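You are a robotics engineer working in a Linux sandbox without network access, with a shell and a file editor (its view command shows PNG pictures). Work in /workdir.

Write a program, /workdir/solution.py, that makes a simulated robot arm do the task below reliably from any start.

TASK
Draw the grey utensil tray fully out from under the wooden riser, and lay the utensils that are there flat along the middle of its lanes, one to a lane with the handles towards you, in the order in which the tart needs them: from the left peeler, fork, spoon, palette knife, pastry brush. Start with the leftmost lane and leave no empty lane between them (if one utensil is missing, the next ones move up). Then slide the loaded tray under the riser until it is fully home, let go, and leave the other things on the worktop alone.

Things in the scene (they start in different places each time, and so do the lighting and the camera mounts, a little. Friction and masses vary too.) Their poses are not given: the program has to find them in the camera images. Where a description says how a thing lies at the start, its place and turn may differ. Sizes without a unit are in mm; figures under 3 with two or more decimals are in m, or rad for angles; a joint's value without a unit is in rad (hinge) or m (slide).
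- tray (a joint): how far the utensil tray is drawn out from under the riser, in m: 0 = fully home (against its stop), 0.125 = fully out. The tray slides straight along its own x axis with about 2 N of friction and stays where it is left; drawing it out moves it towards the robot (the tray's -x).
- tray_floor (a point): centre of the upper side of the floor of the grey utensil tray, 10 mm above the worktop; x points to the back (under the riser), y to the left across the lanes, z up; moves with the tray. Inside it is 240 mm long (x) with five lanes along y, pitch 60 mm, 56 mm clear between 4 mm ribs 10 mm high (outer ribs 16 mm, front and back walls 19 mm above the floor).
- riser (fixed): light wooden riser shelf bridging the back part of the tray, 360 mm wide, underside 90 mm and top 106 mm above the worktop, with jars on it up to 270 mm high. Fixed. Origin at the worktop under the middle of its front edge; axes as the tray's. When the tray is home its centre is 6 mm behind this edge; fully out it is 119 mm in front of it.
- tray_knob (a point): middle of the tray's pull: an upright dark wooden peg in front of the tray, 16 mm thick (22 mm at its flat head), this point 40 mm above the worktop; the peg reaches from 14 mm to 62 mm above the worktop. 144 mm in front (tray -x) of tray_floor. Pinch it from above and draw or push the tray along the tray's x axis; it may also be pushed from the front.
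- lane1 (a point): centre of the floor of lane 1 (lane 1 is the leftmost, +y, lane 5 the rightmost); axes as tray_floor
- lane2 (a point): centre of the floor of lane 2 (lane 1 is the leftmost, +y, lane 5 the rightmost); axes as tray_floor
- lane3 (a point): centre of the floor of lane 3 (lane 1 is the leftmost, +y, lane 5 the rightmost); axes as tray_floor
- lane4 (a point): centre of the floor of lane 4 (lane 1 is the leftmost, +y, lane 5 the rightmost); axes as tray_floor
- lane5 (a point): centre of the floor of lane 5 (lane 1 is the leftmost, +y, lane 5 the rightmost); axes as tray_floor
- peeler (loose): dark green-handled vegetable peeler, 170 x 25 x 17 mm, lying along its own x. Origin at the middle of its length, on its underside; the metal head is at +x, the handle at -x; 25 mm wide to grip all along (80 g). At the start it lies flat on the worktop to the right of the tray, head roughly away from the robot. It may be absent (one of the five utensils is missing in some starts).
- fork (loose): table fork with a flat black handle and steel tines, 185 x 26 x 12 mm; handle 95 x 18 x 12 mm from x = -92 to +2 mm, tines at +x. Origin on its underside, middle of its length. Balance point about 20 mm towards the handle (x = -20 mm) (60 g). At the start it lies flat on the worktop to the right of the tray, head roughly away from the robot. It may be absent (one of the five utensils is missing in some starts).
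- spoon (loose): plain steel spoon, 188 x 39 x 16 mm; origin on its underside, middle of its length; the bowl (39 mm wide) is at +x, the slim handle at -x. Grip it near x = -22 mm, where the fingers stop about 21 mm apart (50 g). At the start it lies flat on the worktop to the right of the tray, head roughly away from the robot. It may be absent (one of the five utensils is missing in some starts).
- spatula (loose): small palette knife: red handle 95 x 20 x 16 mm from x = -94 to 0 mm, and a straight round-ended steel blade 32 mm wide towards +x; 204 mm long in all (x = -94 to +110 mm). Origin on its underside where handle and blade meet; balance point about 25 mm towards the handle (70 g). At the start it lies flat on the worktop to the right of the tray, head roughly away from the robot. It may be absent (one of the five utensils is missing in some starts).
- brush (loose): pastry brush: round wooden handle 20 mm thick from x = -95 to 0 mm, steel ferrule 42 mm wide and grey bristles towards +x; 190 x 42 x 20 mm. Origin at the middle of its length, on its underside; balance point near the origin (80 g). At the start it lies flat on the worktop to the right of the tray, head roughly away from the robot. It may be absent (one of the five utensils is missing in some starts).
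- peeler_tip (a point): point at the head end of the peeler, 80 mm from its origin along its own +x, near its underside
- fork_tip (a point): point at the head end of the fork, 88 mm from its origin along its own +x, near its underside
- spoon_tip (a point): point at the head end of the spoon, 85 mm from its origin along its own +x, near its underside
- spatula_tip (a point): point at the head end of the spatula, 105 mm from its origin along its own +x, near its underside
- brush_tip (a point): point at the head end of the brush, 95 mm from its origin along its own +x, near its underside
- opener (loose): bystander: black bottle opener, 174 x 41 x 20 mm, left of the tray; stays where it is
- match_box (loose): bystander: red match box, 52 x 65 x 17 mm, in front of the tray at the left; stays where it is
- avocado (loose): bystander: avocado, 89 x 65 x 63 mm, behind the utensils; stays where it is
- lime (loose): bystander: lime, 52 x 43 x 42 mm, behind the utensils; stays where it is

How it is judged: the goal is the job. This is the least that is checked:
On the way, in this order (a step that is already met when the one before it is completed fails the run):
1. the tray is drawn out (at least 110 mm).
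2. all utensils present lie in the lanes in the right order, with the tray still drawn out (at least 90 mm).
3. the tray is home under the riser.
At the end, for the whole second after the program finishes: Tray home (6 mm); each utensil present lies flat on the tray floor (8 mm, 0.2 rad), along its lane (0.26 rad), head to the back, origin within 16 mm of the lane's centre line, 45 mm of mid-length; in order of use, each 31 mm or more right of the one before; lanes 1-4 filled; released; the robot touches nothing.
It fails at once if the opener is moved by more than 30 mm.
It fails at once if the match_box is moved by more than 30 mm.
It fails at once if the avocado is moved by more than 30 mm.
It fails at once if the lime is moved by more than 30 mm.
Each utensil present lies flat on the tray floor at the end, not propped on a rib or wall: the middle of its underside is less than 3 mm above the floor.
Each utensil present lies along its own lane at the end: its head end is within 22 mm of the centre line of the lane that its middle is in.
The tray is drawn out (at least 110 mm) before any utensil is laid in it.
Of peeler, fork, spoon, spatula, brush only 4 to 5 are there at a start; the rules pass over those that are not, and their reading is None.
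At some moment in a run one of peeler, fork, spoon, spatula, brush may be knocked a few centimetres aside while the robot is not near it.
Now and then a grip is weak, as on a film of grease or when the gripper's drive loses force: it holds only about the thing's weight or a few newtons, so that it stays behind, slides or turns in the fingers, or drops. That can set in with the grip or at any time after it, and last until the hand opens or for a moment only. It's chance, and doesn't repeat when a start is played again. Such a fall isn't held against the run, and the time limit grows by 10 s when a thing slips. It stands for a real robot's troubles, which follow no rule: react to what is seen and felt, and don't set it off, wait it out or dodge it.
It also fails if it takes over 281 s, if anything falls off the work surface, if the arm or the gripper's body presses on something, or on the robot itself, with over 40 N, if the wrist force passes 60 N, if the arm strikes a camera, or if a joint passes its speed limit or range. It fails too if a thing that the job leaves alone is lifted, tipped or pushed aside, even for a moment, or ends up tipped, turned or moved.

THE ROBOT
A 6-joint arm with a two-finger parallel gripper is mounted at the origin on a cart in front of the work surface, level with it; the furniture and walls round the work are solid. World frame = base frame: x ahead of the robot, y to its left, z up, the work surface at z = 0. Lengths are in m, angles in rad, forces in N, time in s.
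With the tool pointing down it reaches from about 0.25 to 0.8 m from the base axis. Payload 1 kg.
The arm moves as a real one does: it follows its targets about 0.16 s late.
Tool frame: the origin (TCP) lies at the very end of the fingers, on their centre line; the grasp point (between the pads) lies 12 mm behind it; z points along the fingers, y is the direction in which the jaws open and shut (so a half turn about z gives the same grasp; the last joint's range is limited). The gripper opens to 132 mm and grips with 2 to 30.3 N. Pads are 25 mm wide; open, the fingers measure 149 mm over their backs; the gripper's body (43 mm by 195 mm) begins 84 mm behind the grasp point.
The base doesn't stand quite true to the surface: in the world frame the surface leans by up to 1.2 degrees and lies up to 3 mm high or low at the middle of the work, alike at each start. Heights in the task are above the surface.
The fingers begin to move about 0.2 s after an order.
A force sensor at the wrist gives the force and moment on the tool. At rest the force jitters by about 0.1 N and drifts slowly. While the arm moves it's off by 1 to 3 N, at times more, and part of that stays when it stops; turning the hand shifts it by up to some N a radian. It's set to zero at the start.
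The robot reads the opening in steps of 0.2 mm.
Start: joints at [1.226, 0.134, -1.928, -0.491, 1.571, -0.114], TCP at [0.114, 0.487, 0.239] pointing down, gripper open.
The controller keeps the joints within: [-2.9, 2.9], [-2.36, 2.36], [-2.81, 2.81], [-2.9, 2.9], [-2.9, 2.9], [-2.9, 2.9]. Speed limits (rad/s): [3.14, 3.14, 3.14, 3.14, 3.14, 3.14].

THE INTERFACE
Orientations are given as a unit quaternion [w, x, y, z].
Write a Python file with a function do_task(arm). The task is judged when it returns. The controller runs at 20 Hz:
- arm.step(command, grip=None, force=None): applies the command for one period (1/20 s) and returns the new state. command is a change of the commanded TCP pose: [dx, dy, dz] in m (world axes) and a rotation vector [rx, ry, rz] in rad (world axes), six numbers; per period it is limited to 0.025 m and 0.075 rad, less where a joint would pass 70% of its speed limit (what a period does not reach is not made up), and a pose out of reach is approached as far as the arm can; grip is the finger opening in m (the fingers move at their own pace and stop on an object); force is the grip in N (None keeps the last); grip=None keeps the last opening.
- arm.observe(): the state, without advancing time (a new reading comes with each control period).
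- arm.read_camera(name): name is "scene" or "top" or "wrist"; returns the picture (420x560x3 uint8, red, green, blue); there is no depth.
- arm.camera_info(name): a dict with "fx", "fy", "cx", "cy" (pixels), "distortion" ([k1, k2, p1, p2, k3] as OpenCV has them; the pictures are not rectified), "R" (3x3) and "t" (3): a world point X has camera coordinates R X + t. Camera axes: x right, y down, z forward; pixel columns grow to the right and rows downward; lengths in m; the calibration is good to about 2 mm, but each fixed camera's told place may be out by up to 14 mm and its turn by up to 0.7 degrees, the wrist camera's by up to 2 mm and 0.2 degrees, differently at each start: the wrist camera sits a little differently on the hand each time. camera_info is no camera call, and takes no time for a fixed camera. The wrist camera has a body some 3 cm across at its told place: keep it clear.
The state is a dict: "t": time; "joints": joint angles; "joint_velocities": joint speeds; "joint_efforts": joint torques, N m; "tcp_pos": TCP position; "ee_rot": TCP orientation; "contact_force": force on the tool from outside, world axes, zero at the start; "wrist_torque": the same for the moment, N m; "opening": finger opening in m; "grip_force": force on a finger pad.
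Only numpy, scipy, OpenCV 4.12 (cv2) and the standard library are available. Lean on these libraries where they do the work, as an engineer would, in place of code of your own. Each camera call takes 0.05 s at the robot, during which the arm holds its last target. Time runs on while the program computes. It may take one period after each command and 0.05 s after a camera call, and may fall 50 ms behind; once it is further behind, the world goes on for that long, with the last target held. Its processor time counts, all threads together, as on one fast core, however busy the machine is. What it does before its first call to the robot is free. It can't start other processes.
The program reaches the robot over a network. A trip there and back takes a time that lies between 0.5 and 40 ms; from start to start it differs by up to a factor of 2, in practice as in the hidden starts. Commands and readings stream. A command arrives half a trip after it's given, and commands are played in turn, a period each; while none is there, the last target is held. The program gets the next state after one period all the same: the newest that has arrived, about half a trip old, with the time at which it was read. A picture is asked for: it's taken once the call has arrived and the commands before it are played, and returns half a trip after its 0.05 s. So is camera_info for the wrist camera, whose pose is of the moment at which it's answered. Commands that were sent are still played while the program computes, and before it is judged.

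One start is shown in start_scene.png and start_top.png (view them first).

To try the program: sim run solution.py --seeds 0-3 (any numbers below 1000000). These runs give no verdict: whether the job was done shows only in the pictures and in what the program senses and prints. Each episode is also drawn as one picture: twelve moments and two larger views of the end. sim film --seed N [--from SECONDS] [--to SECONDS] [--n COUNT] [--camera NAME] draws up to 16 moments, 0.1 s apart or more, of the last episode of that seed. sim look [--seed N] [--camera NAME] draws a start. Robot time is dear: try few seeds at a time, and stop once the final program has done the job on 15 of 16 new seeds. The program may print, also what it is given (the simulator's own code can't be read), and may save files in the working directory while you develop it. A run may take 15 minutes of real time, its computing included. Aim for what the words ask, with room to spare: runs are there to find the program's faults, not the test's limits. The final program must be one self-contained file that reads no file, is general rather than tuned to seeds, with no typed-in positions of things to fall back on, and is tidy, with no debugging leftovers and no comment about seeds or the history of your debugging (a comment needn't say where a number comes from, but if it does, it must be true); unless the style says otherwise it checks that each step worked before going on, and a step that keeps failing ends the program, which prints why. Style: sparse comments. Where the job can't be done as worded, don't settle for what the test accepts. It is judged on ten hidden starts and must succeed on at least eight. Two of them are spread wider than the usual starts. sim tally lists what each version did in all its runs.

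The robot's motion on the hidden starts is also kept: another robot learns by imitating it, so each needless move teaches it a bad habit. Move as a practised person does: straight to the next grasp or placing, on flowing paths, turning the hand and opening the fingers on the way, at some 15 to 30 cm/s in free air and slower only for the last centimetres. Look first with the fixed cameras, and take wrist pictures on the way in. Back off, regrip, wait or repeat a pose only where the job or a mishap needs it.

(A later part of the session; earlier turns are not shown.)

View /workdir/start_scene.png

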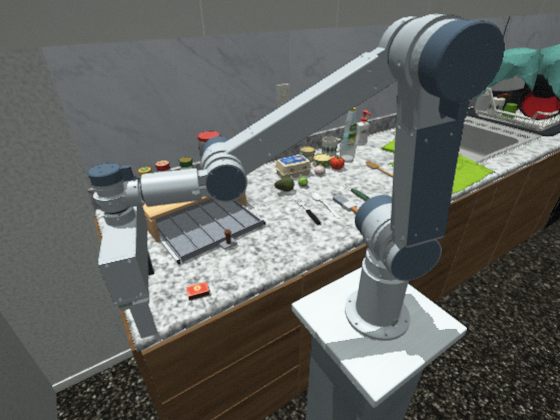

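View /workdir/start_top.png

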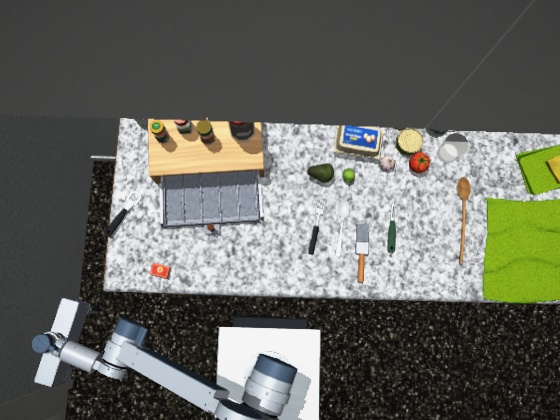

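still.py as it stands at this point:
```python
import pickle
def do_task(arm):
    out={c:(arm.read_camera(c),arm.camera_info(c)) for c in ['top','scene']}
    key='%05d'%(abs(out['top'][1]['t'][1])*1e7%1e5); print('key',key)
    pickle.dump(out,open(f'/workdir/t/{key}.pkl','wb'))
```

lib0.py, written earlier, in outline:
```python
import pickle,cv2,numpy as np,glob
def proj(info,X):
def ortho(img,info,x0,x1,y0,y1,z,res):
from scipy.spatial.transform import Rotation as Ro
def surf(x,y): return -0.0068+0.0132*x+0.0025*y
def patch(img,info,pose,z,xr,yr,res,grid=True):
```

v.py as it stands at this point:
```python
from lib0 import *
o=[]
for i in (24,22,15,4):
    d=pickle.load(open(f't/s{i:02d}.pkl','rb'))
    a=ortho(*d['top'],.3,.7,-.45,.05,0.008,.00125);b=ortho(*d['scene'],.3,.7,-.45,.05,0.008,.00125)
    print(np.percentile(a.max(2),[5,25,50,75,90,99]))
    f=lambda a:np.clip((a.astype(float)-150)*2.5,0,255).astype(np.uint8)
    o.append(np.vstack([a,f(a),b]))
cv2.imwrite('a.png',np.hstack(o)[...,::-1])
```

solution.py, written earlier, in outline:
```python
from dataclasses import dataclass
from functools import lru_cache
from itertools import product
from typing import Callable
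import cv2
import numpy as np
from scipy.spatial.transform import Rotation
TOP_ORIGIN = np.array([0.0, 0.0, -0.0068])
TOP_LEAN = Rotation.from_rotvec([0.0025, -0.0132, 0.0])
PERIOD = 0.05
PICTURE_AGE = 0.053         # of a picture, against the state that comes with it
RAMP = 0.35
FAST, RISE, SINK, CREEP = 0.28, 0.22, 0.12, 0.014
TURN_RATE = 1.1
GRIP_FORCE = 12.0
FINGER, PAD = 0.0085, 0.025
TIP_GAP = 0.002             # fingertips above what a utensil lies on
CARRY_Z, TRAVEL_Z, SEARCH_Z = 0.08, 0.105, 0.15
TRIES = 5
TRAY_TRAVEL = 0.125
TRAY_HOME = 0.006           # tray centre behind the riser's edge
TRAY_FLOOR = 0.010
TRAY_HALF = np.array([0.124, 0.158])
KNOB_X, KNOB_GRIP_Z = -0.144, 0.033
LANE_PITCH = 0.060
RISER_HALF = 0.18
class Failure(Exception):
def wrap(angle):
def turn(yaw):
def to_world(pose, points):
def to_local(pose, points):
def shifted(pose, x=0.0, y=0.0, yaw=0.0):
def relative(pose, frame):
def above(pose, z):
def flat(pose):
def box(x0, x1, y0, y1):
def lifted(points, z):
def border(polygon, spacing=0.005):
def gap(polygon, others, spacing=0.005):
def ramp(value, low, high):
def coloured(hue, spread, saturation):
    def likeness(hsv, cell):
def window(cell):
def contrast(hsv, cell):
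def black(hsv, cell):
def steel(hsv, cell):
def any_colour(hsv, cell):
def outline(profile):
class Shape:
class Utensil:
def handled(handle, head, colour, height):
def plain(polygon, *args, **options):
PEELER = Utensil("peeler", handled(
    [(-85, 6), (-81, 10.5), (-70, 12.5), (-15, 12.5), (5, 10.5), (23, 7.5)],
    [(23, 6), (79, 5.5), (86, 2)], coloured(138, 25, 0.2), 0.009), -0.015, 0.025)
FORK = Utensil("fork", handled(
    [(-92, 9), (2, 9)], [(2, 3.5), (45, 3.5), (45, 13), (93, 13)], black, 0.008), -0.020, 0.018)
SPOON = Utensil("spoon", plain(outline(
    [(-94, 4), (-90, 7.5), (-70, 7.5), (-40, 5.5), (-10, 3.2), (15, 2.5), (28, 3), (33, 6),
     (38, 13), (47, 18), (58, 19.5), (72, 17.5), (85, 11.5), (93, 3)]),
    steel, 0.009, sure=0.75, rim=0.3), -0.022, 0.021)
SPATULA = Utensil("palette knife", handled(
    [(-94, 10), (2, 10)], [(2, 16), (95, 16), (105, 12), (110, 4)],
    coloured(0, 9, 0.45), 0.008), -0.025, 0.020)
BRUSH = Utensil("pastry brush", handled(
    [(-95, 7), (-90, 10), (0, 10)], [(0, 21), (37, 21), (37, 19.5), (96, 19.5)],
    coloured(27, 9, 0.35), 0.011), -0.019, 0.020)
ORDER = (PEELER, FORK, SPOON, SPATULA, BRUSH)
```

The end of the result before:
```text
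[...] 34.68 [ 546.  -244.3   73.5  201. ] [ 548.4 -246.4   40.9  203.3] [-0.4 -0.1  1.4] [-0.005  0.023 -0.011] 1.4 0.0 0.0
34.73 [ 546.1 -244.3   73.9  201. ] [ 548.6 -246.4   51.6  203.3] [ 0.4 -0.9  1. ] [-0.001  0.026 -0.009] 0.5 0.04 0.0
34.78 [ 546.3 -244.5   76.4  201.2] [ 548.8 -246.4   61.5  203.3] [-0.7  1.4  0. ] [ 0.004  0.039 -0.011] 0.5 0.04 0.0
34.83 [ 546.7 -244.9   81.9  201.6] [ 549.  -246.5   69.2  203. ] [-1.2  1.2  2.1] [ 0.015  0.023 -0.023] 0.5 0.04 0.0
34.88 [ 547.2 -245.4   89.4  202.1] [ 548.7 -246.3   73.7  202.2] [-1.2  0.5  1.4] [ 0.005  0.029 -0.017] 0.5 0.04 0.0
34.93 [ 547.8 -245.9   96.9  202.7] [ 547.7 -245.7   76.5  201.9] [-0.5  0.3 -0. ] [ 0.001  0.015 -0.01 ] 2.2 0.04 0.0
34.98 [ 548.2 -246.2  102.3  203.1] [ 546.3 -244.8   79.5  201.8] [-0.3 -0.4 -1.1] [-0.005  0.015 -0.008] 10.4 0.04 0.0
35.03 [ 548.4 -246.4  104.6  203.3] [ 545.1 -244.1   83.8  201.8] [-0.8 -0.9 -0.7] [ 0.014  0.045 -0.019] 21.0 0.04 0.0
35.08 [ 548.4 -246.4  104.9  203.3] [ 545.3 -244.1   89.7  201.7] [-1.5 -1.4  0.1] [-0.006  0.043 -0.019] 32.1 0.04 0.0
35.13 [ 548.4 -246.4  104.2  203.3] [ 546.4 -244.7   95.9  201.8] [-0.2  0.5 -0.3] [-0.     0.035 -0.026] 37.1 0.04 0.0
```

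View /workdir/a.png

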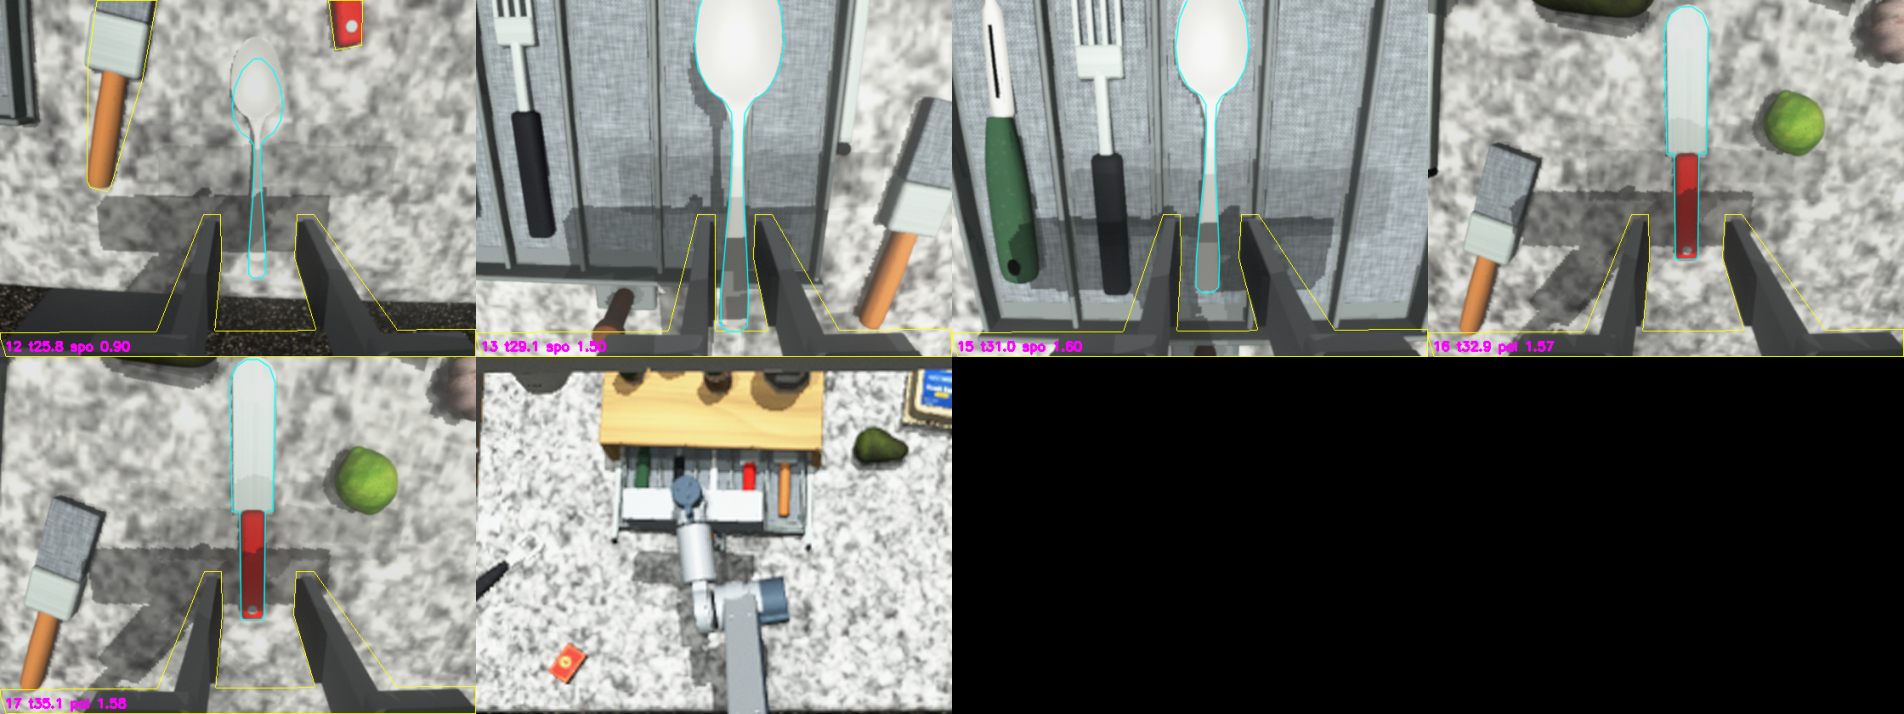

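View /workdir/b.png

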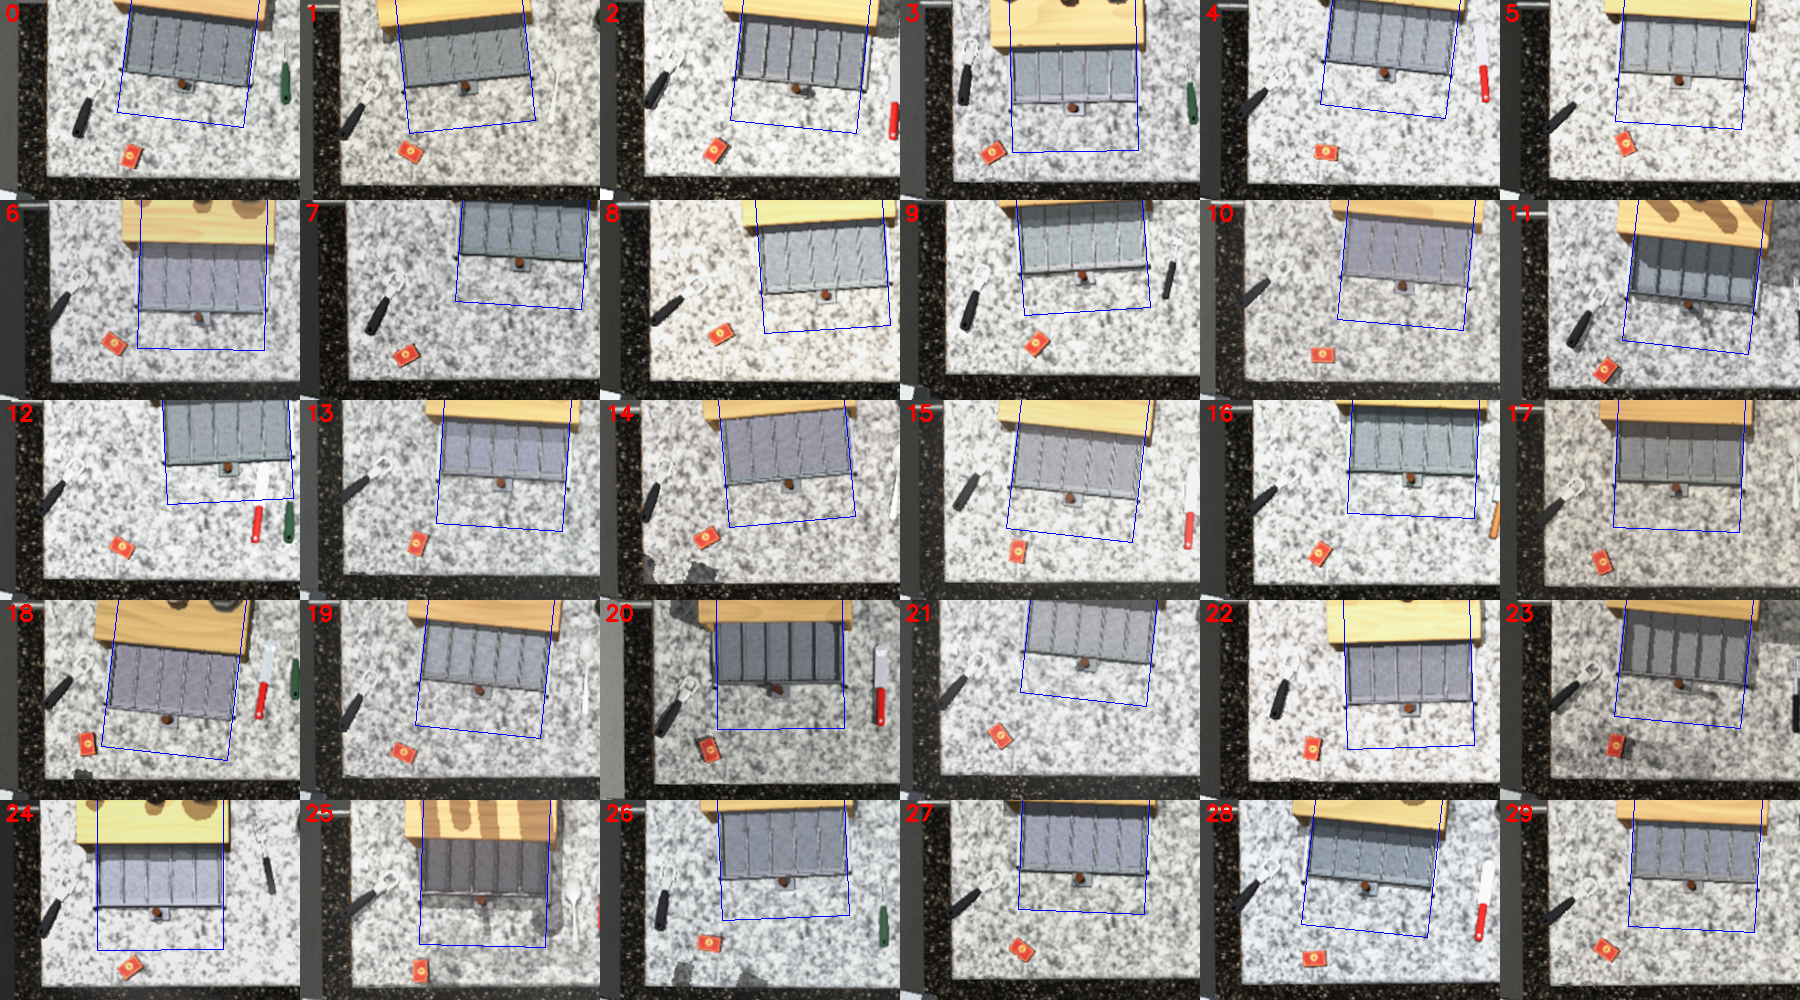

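```bash
cd /workdir; sim run still.py --seeds 30-77 > still.log; grep -E "^seed.*ran|key" still.log | paste - - | awk '{gsub(":","",$2); print $2,$NF}' | while read s k; do mv t/$k.pkl t/s$(printf %02d $s).pkl; done
cat > ev3.py <<'E'
from solution import *
import pickle,glob,time
from lib0 import ortho
class A:
    def __init__(s,d): s.d=d
    def read_camera(s,n): return s.d[n][0]
    def camera_info(s,n): return s.d['top'][1]
    def observe(s): return dict(tcp_pos=np.array([.114,.487,.239]),ee_rot=np.array([0,.7838,.621,0]))
out=[];M=View.match;last={}
def m(self,sh,*a,**k):
    r=M(self,sh,*a,**k);last[sh]=r[1];return r
View.match=m
for i,f in list(enumerate(sorted(glob.glob('t/s*.pkl'))))[30:]:
    d=pickle.load(open(f,'rb'));j=Job(A(d))
    try: j.survey()
    except Failure as e: print(e)
    print(i,' '.join('%.2f'%last[s] for s in [RISER,KNOB]+[u.shape for u in ORDER]),np.round(relative(j.tray,j.riser)[:2]*1e3),[u.name for u in j.poses if j.blocks_tray(u)],[tuple(np.round(np.array(j.plan_grip(u))*1e3).tolist()) for u in j.poses if j.plan_grip(u)[2]<.008 or j.plan_grip(u)[0]!=u.grip_x])
    o=ortho(*d['top'],.23,.75,-.65,.52,0.01,.0026)
    for P in [j.tray_sweep()]+[j.footprint(u) for u in j.poses if u is SPOON]: cv2.polylines(o,[np.c_[(.52-P[:,1])/.0026,(.75-P[:,0])/.0026].astype(np.int32)],True,(0,0,255))
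    cv2.putText(o,str(i),(5,20),0,.7,(255,0,0),2);out.append(o)
cv2.imwrite('a.png',np.vstack([np.hstack(out[i:i+4]) for i in range(0,24,4)])[...,::-1])
cv2.imwrite('b.png',np.vstack([np.hstack(out[i:i+4]) for i in range(24,48,4)])[...,::-1])
E
python3 ev3.py
```

View /workdir/a.png

View /workdir/b.png

```text
30 1.52 1.23 1.47 1.44 0.86 0.52 1.38 [-18.   0.] [] []
31 1.57 1.15 1.51 1.56 1.14 1.40 1.49 [-17.  -1.] [] []
32 1.65 1.31 1.57 1.48 0.93 1.52 1.48 [-12.  -1.] [] []
33 1.58 1.31 0.71 1.57 1.17 1.46 1.45 [-18.   1.] [] []
34 1.37 1.39 0.66 1.52 1.08 1.49 1.41 [-9. -0.] [] []
only 3 utensils are to be seen
35 1.55 1.21 1.43 1.41 0.68 0.45 1.39 [ 3. -1.] [] []
36 1.50 1.18 1.39 1.55 0.97 0.60 1.42 [-12.  -1.] [] []
37 1.59 1.15 1.55 0.55 0.83 1.45 1.45 [-5. -1.] [] []
38 1.57 1.29 1.49 1.48 0.92 1.45 0.47 [-19.   1.] [] []
39 1.40 1.32 0.53 1.59 0.96 1.43 1.43 [-12.   2.] [] []
40 1.60 1.23 1.45 0.42 1.03 1.41 1.44 [-9. -1.] [] []
41 1.38 1.22 1.41 1.61 0.95 1.44 1.43 [-17.  -1.] [] []
42 1.57 1.11 0.51 1.58 0.90 1.48 1.41 [5. 2.] [] []
43 1.52 1.38 1.60 1.52 1.02 1.46 0.53 [-11.  -1.] [] []
44 1.52 1.15 1.52 0.59 1.18 1.45 1.37 [ 2. -3.] [] []
45 1.45 1.10 1.62 1.42 0.57 1.42 1.31 [-8.  0.] [] []
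46 1.49 1.40 1.48 1.49 0.91 1.49 1.36 [-18.   3.] [] []
47 1.55 1.21 1.49 1.56 1.05 1.54 1.43 [-21.   1.] [] []
48 1.45 1.16 1.52 1.64 0.58 1.43 1.45 [-14.   1.] [] []
49 1.50 1.36 1.55 1.58 1.10 1.51 1.41 [-21.   0.] [] []
50 1.64 1.18 1.53 1.60 1.12 1.56 1.44 [3. 2.] [] []
51 1.56 1.38 1.46 1.57 0.54 1.39 1.57 [-3. -1.] [] []
52 1.50 1.37 1.46 1.63 1.30 1.65 1.40 [-11.   1.] [] []
53 1.56 1.14 1.44 1.52 1.12 1.58 1.44 [ 3. -1.] [] []
54 1.57 1.08 1.35 1.39 1.02 1.38 1.45 [ 1. -1.] [] []
55 1.56 1.06 1.50 1.45 1.11 1.57 0.55 [-6.  1.] [] []
56 1.56 1.18 1.62 1.53 0.61 1.53 1.52 [-9. -1.] [] []
57 1.54 1.39 0.54 1.47 0.96 1.47 1.49 [-5. -4.] [] []
58 1.58 1.19 1.46 1.53 1.16 1.43 1.44 [-15.   3.] [] []
59 1.62 1.05 1.52 1.53 0.81 1.36 1.46 [ 0. -2.] [] []
60 1.49 1.27 1.44 0.55 1.26 1.52 1.50 [-18.   2.] [] []
61 1.60 1.26 1.45 1.60 0.90 1.41 1.48 [-7. -2.] [] []
62 1.48 1.31 1.45 1.52 0.81 1.42 1.55 [-15.   1.] [] []
63 1.61 1.39 1.49 1.49 1.16 1.46 1.49 [-1.  1.] [] []
64 1.56 1.27 1.54 1.46 1.02 1.52 1.43 [-21.  -1.] [] []
65 1.65 1.51 1.56 1.48 0.99 1.46 1.40 [-23.  -0.] [] []
66 1.58 1.48 1.49 1.52 0.86 1.43 1.53 [-7. -1.] [] []
67 1.47 1.17 1.60 1.44 1.17 1.50 1.48 [-9.  2.] [] []
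68 1.42 1.09 0.56 1.50 1.08 1.48 1.42 [-22.   1.] [] []
69 1.46 1.40 1.52 1.43 0.98 0.44 1.44 [-9. -1.] [] []
70 1.49 1.53 1.46 1.47 0.99 1.46 1.47 [-18.  -1.] [] []
71 1.42 1.21 0.97 1.29 1.00 1.38 1.33 [ 0. -1.] [] []
72 1.40 1.39 1.50 1.56 1.06 0.42 1.43 [-14.   3.] [] []
73 1.60 1.11 1.57 1.61 0.91 1.47 1.46 [1. 0.] [] []
74 1.43 1.41 1.49 1.48 1.03 1.48 1.50 [-12.   1.] [] []
75 1.52 1.09 0.48 1.47 0.99 1.44 1.45 [-19.  -2.] [] []
76 1.45 1.28 1.55 1.54 1.11 1.37 1.38 [ 2. -5.] [] []
77 1.49 1.33 1.48 1.48 1.12 1.57 0.55 [-5. -1.] [] []
```

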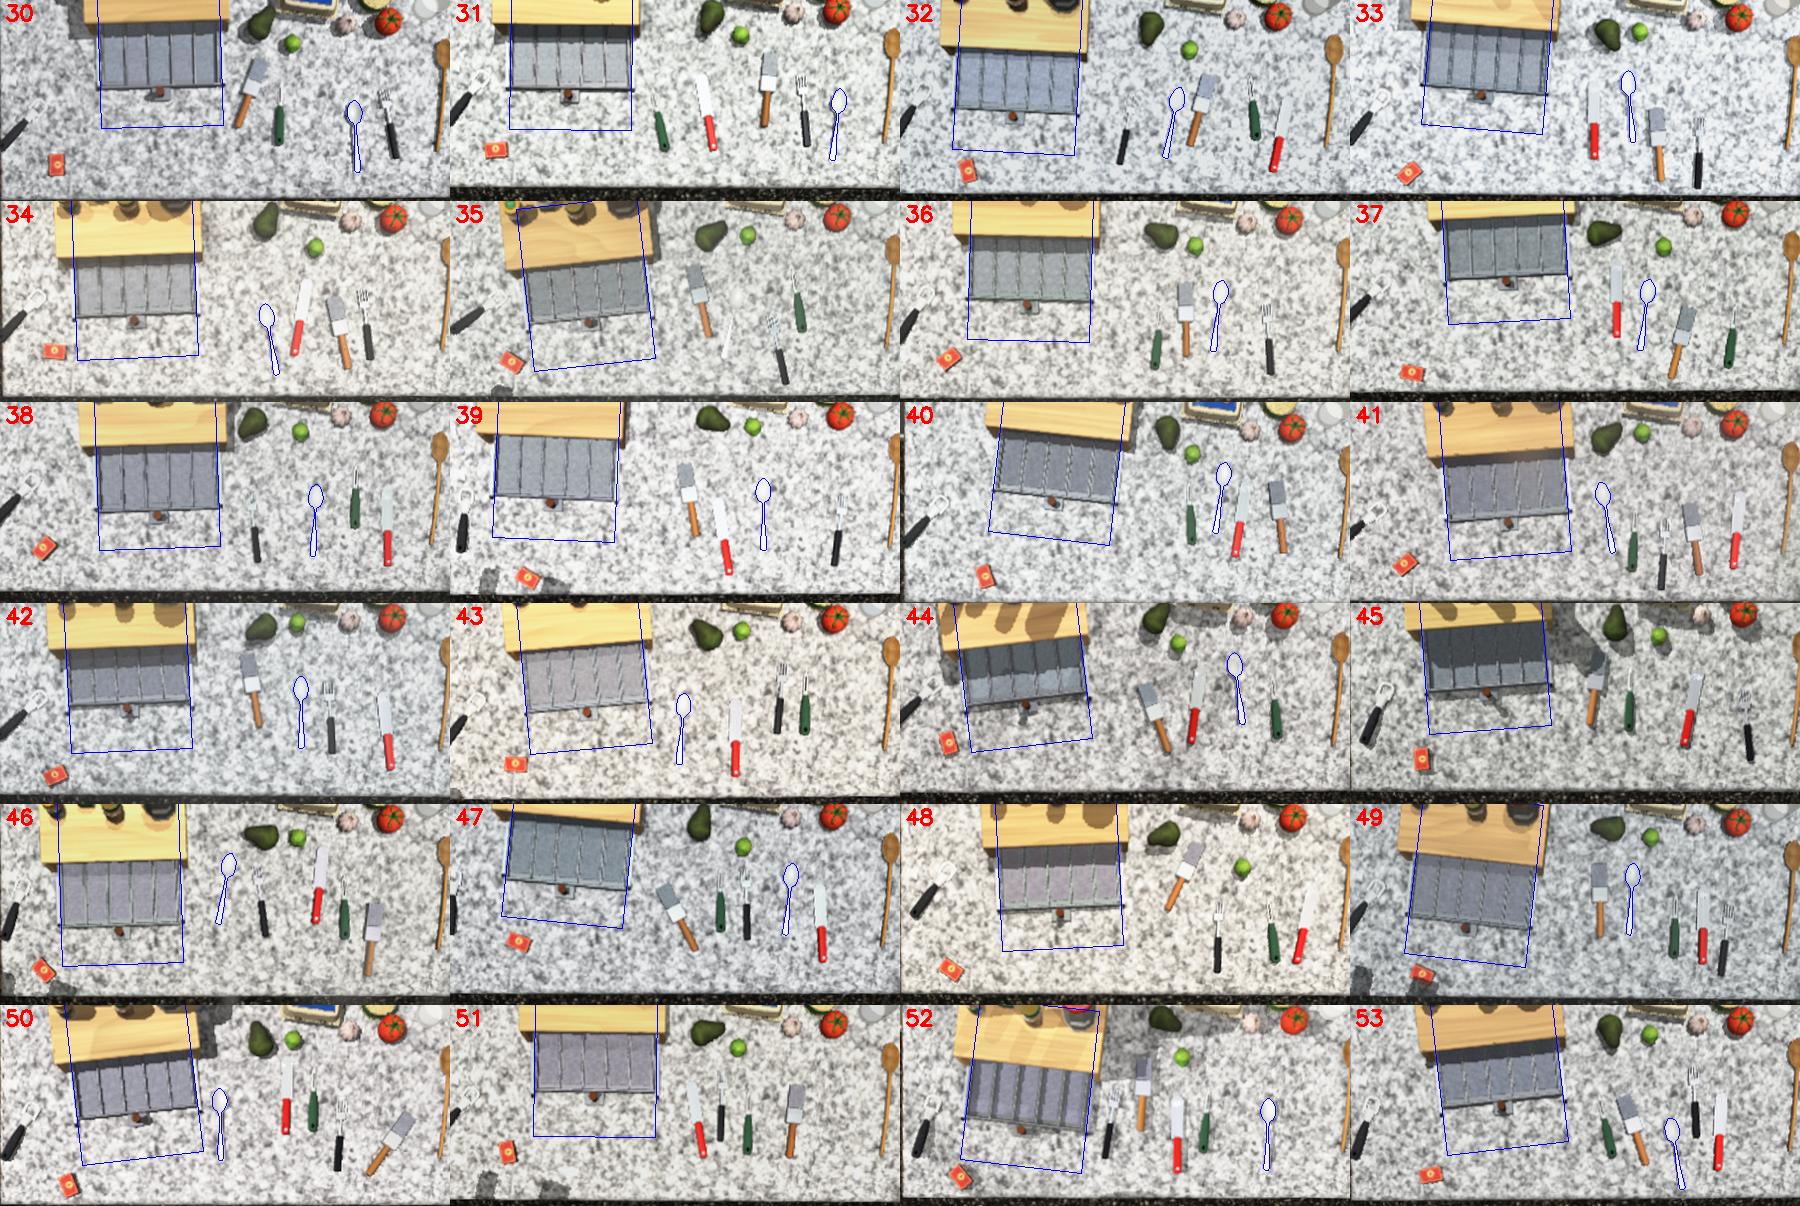

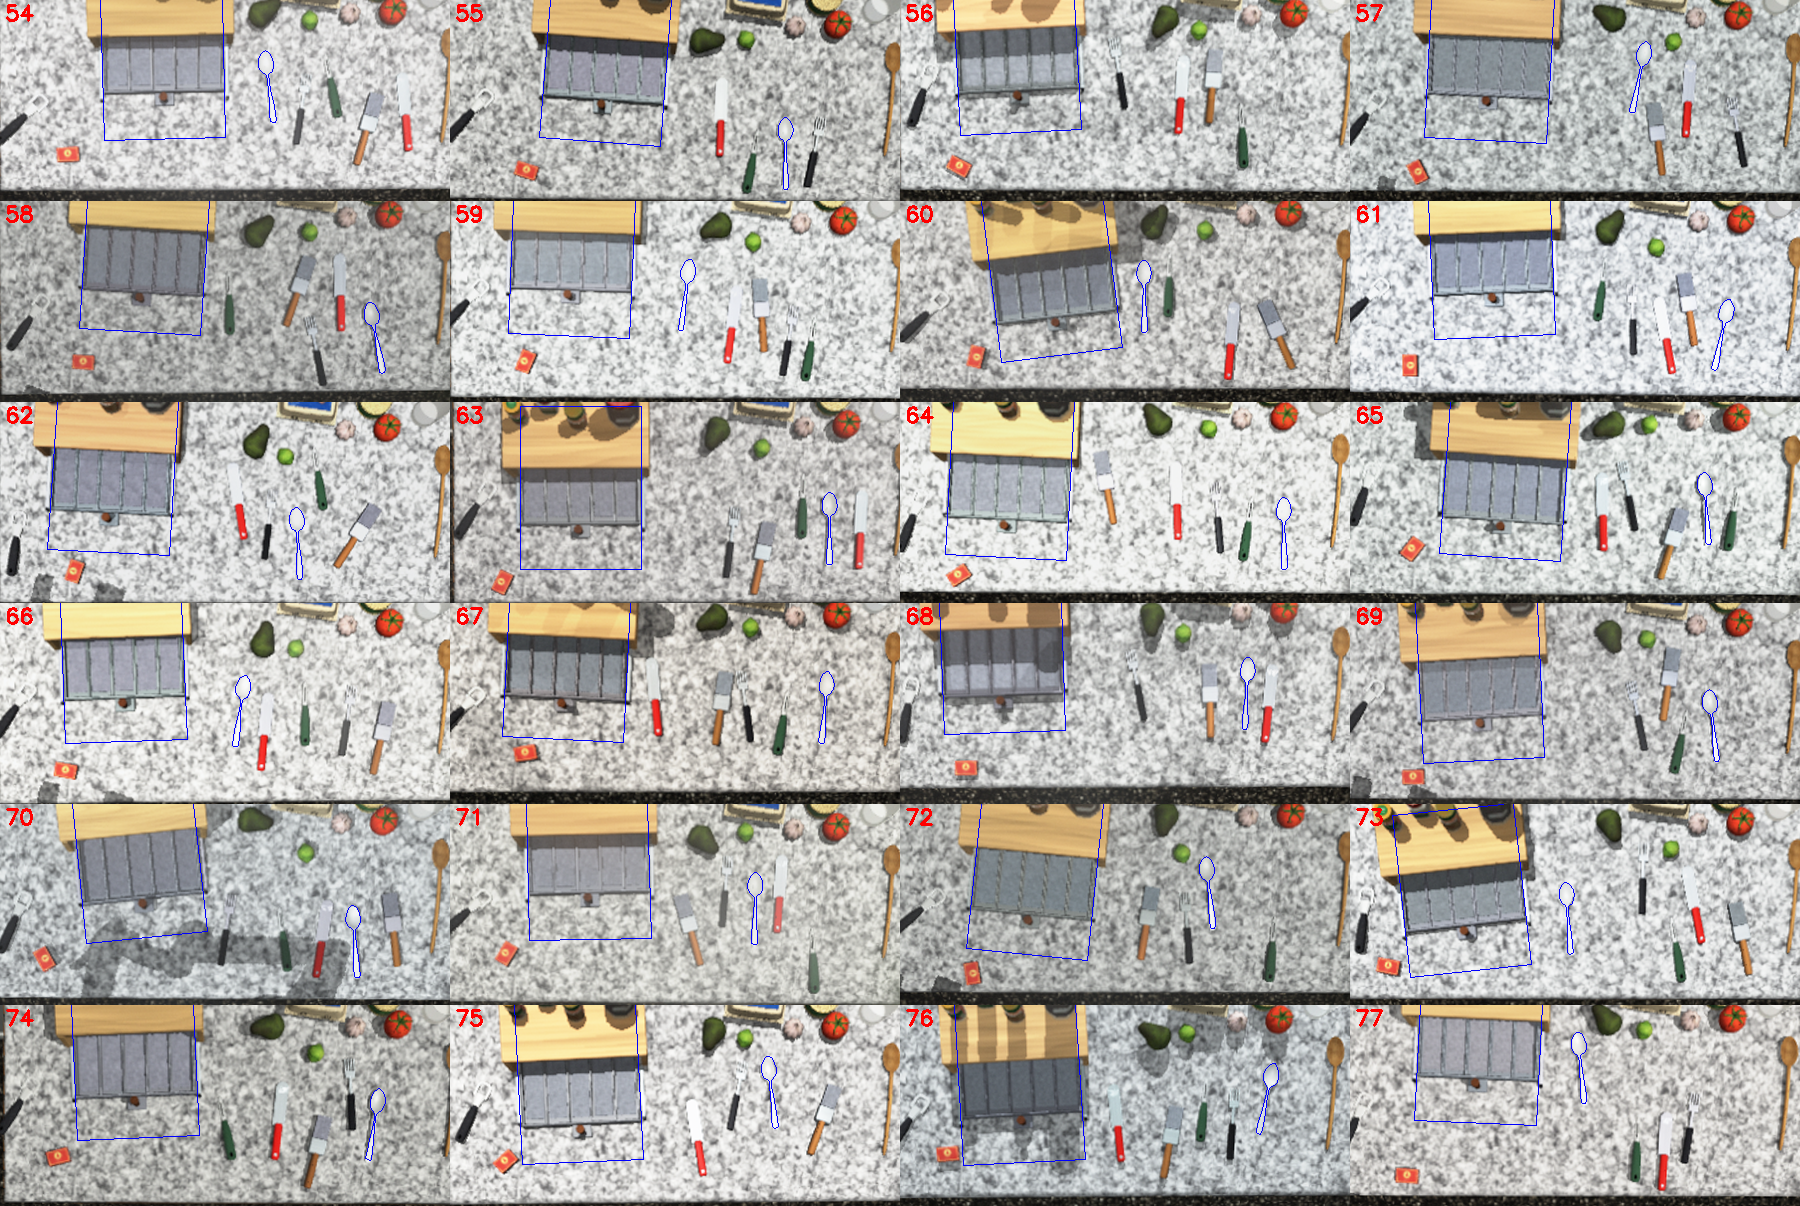

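```bash
cd /workdir; cat > v.py <<'E'
from lib0 import *
o=[]
for i in (35,71,33,59):
    d=pickle.load(open(f't/s{i:02d}.pkl','rb'))
    o.append(ortho(*d['top'],.26,.72,-.5,.0,0.008,.00115))
cv2.imwrite('a.png',np.hstack(o)[...,::-1])
a=o[1];h=cv2.cvtColor(a.astype(np.float32),cv2.COLOR_RGB2HSV);m=(abs(h[...,0]-138)<25)&(h[...,1]>.08);m[:250]=0;print(np.percentile(h[m],[10,50,90],axis=0))
E
python3 v.py
cat > ev2.py <<'E'
import solution as S
from solution import *
import pickle,glob,time,sys
from multiprocessing import Pool
class A:
    def __init__(s,d): s.d=d
    def read_camera(s,n): return s.d[n][0]
    def camera_info(s,n): return s.d['top'][1]
    def observe(s): return dict(tcp_pos=np.array([.114,.487,.239]),ee_rot=np.array([0,.7838,.621,0]))
D=[]
for i,f in enumerate(sorted(glob.glob('t/s*.pkl'))):
    j=Job(A(pickle.load(open(f,'rb'))));v=j.overhead();j.overhead=lambda:v
    try: j.survey()
    except Failure: pass
    v2=Job(j.arm).overhead();v2.hide(lifted(to_world(j.tray, box(-0.13, 0.2, -0.168, 0.168)), 0.02));j.hide_others(v2,SPOON)
    p=j.poses.get(SPOON)
    if i==35: p=v2.match(SPOON.shape,np.array([.42,-.2,-.1]),(.03,.03,.3),MEDIUM);print(p);p=p[0]
    D.append((v2.image,v2.lens,v2.rotation,v2.position,v2.usable,None if i==15 else p))
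pickle.dump(D,open('D.pkl','wb'))
E
python3 ev2.py
```

View /workdir/a.png

```text
[[1.15714287e+02 1.12931274e-01 1.05000000e+02]
 [1.20000000e+02 1.42857149e-01 1.19000000e+02]
 [1.26315788e+02 1.68067232e-01 1.25000000e+02]]
(array([ 0.43484863, -0.21327339, -0.24697371]), 0.6972038149833679)
```

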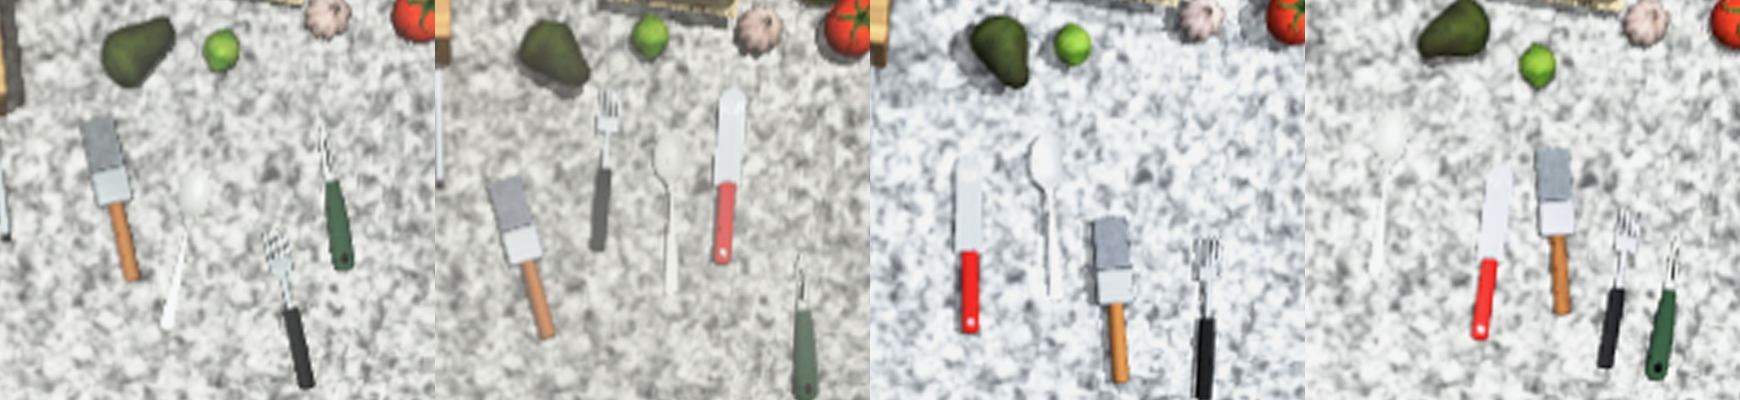

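```bash
cd /workdir; cat > ev4.py <<'E'
import solution as S
from solution import *
import pickle,glob,time,sys
from multiprocessing import Pool
D=pickle.load(open('D.pkl','rb'))
def mk(wb,ws,mode,sc,lo,rim):
    def steel(hsv,cell):
        size = (window(cell),) * 2
        lift = contrast(hsv, cell) - 1
        bright = np.clip(0.5 * lift / (cv2.blur(np.clip(lift, 0, 0.3), size) + 0.002), lo, 1)
        shade = np.log(hsv[..., 2] + 15)
        if mode==0: slope = cv2.magnitude(cv2.Scharr(shade, -1, 1, 0), cv2.Scharr(shade, -1, 0, 1))/32
        elif mode==1: slope = np.abs(cv2.Scharr(shade, -1, 1, 0))/32
        elif mode==2:
            g=cv2.GaussianBlur(shade,(0,0),.002/cell);slope=np.abs(cv2.Sobel(g,-1,2,0))+np.abs(cv2.Sobel(g,-1,1,1))
        elif mode==3:
            slope=np.abs(shade-cv2.GaussianBlur(shade,(int(.012/cell)*2+1,1),.004/cell));slope=cv2.blur(slope,(3,1))
        smooth = np.clip(1 - slope / (sc * cv2.blur(np.minimum(slope, .12), size) + 1e-5), -0.3, 1)
        return (wb * bright + ws * smooth) * ramp(hsv[..., 1], 0.3, 0.2)
    return plain(SPOON.shape.outline,steel,.009,rim=rim)
def run(par):
    sh=mk(*par);T=[];F=[]
    for img,lens,R,P,us,p in D:
        v=View(img,lens,R,P,MEDIUM);v.usable=us.copy()
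        if p is not None:
            T.append(v.match(sh,p,(.004,.004,.06),MEDIUM)[1]);v.hide(lifted(to_world(p,sh.outline*[1.1,1.3]),.01))
        q,s=v.match(sh,np.array([.48,-.24,0]),(.15,.3,.6),COARSE);F.append(v.match(sh,q,(.004,.004,.06),MEDIUM)[1])
    z=lambda a:np.round((np.array(a)-np.mean(F))/np.std(F),1)
    return par,np.round([np.mean(F),np.std(F)],3),z(np.sort(T)[:6]),z(np.sort(F)[-4:])
with Pool(4) as P:
    for r in P.imap(run,[(.5,.65,0,.6,-1,.3),(.5,.65,1,.6,-1,.3),(.5,.65,2,.6,-1,.3),(.5,.65,3,.6,-1,.3),(.3,.9,1,.8,-1,.3),(.3,.9,3,.8,-1,.3),(.3,.9,2,.8,-1,.3),(.3,.9,0,.8,-1,.3),(.3,.9,3,1.1,-1,.3),(.3,.9,3,.8,-2,.7),(.15,1.2,3,.8,-2,.3),(.3,.6,3,.8,-2,.3)]): print(*r)
E
python3 ev4.py
```

```text
(0.5, 0.65, 0, 0.6, -1, 0.3) [0.589 0.073] [1.2 3.  3.2 3.3 3.4 3.9] [1.9 2.1 2.2 2.4]
(0.5, 0.65, 1, 0.6, -1, 0.3) [0.61  0.059] [3.9 5.3 5.4 5.6 5.8 6.6] [1.9 2.  2.2 2.5]
(0.5, 0.65, 2, 0.6, -1, 0.3) [0.517 0.059] [5.2 5.4 5.9 6.8 6.9 7. ] [2.  2.3 2.5 2.8]
(0.5, 0.65, 3, 0.6, -1, 0.3) [0.574 0.065] [4.5 4.8 5.6 6.2 6.4 6.5] [1.7 1.8 1.9 2.2]
(0.3, 0.9, 1, 0.8, -1, 0.3) [0.625 0.065] [3.9 5.3 5.5 5.6 5.7 6.2] [1.9 2.1 2.2 2.3]
(0.3, 0.9, 3, 0.8, -1, 0.3) [0.605 0.07 ] [4.5 4.8 5.8 6.  6.1 6.3] [1.7 1.7 2.  2. ]
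(0.3, 0.9, 2, 0.8, -1, 0.3) [0.516 0.067] [5.1 5.3 6.1 6.2 6.3 6.4] [2.  2.1 2.3 2.6]
(0.3, 0.9, 0, 0.8, -1, 0.3) [0.606 0.076] [1.1 3.  3.  3.1 3.4 3.5] [2.  2.1 2.3 2.4]
(0.3, 0.9, 3, 1.1, -1, 0.3) [0.702 0.055] [5.1 5.3 6.6 6.7 6.8 7.1] [1.8 1.9 2.  2.2]
(0.3, 0.9, 3, 0.8, -2, 0.7) [0.625 0.068] [5.2 6.5 6.7 6.9 7.  7.2] [2.  2.1 2.2 2.2]
(0.15, 1.2, 3, 0.8, -2, 0.3) [0.616 0.087] [4.1 4.6 5.1 5.5 5.6 5.6] [1.7 1.7 1.9 2.4]
(0.3, 0.6, 3, 0.8, -2, 0.3) [0.526 0.053] [4.9 5.3 6.6 6.6 7.  7.2] [1.8 1.9 1.9 2.3]
```

```bash
cd /workdir; python3 - <<'E'
s=open('ev4.py').read()
s=s[:s.index('with Pool')]
s+='''
W=[]
for f in sorted(glob.glob('r/s*.pkl')):
    L=pickle.load(open(f,'rb'));seen=set()
    for k,n,g,re,c,fl,p,sc,t in L['finds']:
        pic=L['pics'][k]
        if n=='spoon' and pic[2]['fx']<450 and fl==0 and c==.001 and not seen: W.append((*pic[1:],p));seen.add(k)
for f in sorted(glob.glob('d/s*.pkl')):
    d=pickle.load(open(f,'rb'));i=['04655','83199','94278','98336'].index(f[3:8]);p=D[i][5]
    for img,info,_ in d['w']:
        R,P=camera_pose(info)
        if abs(P[1]-p[1])<.09: W.append((img,info,R,P,np.full(img.shape[:2],255,np.uint8),p))
W=[(*w[:5],View(*w[:4],FINE).match(SPOON.shape,w[5],(.025,.025,.06),FINE)[0]) for w in W]
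def runw(par):
    sh=mk(*par);out=[]
    for G in (COARSE,MEDIUM,Grid(.0015,.03)):
        T=[];F=[];E=[]
        for img,lens,R,P,us,p in W:
            v=View(img,lens,R,P,FINE);v.usable=us.copy()
            q,s=v.match(sh,shifted(p,.005,.004,.015),(.03,.03,.18),G);T.append(s);E.append(np.linalg.norm((q-p)[:2])*1e3)
            v.hide(lifted(to_world(p,sh.outline*[1.1,1.3]),.01));F.append(v.match(sh,p,(.06,.12,.48),G)[1])
        out.append(f'\\n    cell {G.cell} true {np.round(np.sort(T)[:4],2)} false {np.round(np.sort(F)[-4:],2)} err {np.round(np.sort(E)[-2:],1)}')
    return out
def both(p): return (*run(p),*runw(p))
print(len(W))
with Pool(4) as P:
    for r in P.imap(both,[(.3,.9,3,1.1,-2,.7),(.3,.9,3,1.1,-2,1),(.3,.9,3,.8,-2,1),(.3,.9,2,1.1,-2,1),(.3,.9,2,1.1,-2,.7),(.4,.7,2,1.,-1,1),(.4,.7,3,1.,-1,1),(.2,.9,3,1.4,-2,1)]): print(*r)
'''
open('ev5.py','w').write(s)
E
python3 ev5.py
```

```text
8
(0.3, 0.9, 3, 1.1, -2, 0.7) [0.675 0.058] [5.6 6.7 6.9 7.3 7.4 7.6] [2.1 2.1 2.1 2.7] 
    cell 0.003 true [0.79 0.9  0.93 0.94] false [0.56 0.63 0.68 0.83] err [ 2.7 17.8] 
    cell 0.002 true [0.92 1.03 1.05 1.16] false [0.57 0.63 0.69 0.83] err [1.2 2.2] 
    cell 0.0015 true [0.93 1.05 1.08 1.19] false [0.55 0.61 0.7  0.82] err [2. 2.]
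(0.3, 0.9, 3, 1.1, -2, 1) [0.673 0.063] [5.2 6.2 6.8 6.8 7.  7.1] [1.7 1.8 1.9 2.5] 
    cell 0.003 true [0.76 0.88 0.89 0.94] false [0.53 0.65 0.66 0.83] err [ 2.5 17.9] 
    cell 0.002 true [0.89 0.97 1.02 1.16] false [0.57 0.67 0.67 0.83] err [1.2 2.2] 
    cell 0.0015 true [0.89 1.02 1.03 1.19] false [0.55 0.64 0.67 0.82] err [2. 2.]
(0.3, 0.9, 3, 0.8, -2, 1) [0.659 0.068] [5.4 6.7 7.  7.1 7.1 7.4] [1.9 1.9 2.  2.4] 
    cell 0.003 true [0.8  0.93 0.98 0.99] false [0.52 0.62 0.68 0.85] err [ 2.2 17.6] 
    cell 0.002 true [0.92 1.08 1.09 1.22] false [0.57 0.64 0.68 0.85] err [1.6 2.2] 
    cell 0.0015 true [0.93 1.09 1.12 1.23] false [0.55 0.61 0.7  0.85] err [1.9 2. ]
(0.3, 0.9, 2, 1.1, -2, 1) [0.648 0.061] [5.1 6.2 6.6 6.6 6.7 7. ] [1.9 2.  2.2 2.9] 
    cell 0.003 true [0.76 0.84 0.91 0.96] false [0.47 0.56 0.66 0.84] err [2.  2.5] 
    cell 0.002 true [0.91 0.94 1.03 1.17] false [0.53 0.64 0.69 0.85] err [1.9 2. ] 
    cell 0.0015 true [0.9  0.99 1.03 1.19] false [0.54 0.65 0.69 0.83] err [1.8 2.2]
(0.3, 0.9, 2, 1.1, -2, 0.7) [0.633 0.056] [5.7 6.5 6.8 7.2 7.2 7.5] [2.1 2.3 2.7 2.9] 
    cell 0.003 true [0.71 0.87 0.87 0.89] false [0.39 0.48 0.62 0.79] err [ 2.7 18.4] 
    cell 0.002 true [0.89 0.95 1.02 1.14] false [0.5  0.58 0.67 0.82] err [1.9 2. ] 
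    cell 0.0015 true [0.92 1.03 1.05 1.18] false [0.54 0.61 0.69 0.82] err [1.8 2.2]
(0.4, 0.7, 2, 1.0, -1, 1) [0.602 0.052] [5.8 6.6 7.  7.4 7.6 7.8] [1.8 2.6 3.3 3.7] 
    cell 0.003 true [0.72 0.86 0.86 0.89] false [0.45 0.53 0.6  0.78] err [ 2.2 18.2] 
    cell 0.002 true [0.87 0.95 1.   1.08] false [0.5  0.58 0.61 0.8 ] err [1.8 2.1] 
    cell 0.0015 true [0.87 0.88 1.01 1.1 ] false [0.51 0.58 0.62 0.78] err [2.3 9.4]
(0.4, 0.7, 3, 1.0, -1, 1) [0.627 0.055] [5.7 6.6 7.  7.2 7.3 7.3] [1.7 2.  2.9 3. ] 
    cell 0.003 true [0.74 0.85 0.86 0.87] false [0.5  0.6  0.6  0.78] err [ 2.3 17.5] 
    cell 0.002 true [0.86 0.98 1.   1.08] false [0.54 0.59 0.6  0.79] err [1.7 2.1] 
    cell 0.0015 true [0.87 1.   1.03 1.11] false [0.53 0.58 0.61 0.78] err [1.9 2.1]
(0.2, 0.9, 3, 1.4, -2, 1) [0.593 0.065] [4.4 5.  5.3 5.5 5.9 6. ] [1.9 2.1 2.7 2.7] 
    cell 0.003 true [0.66 0.75 0.76 0.82] false [0.5  0.6  0.6  0.77] err [ 3.1 18.2] 
    cell 0.002 true [0.63 0.78 0.88 1.03] false [0.51 0.62 0.62 0.77] err [ 2.3 20.3] 
    cell 0.0015 true [0.79 0.86 0.9  1.06] false [0.49 0.59 0.62 0.76] err [2.  2.1]
```

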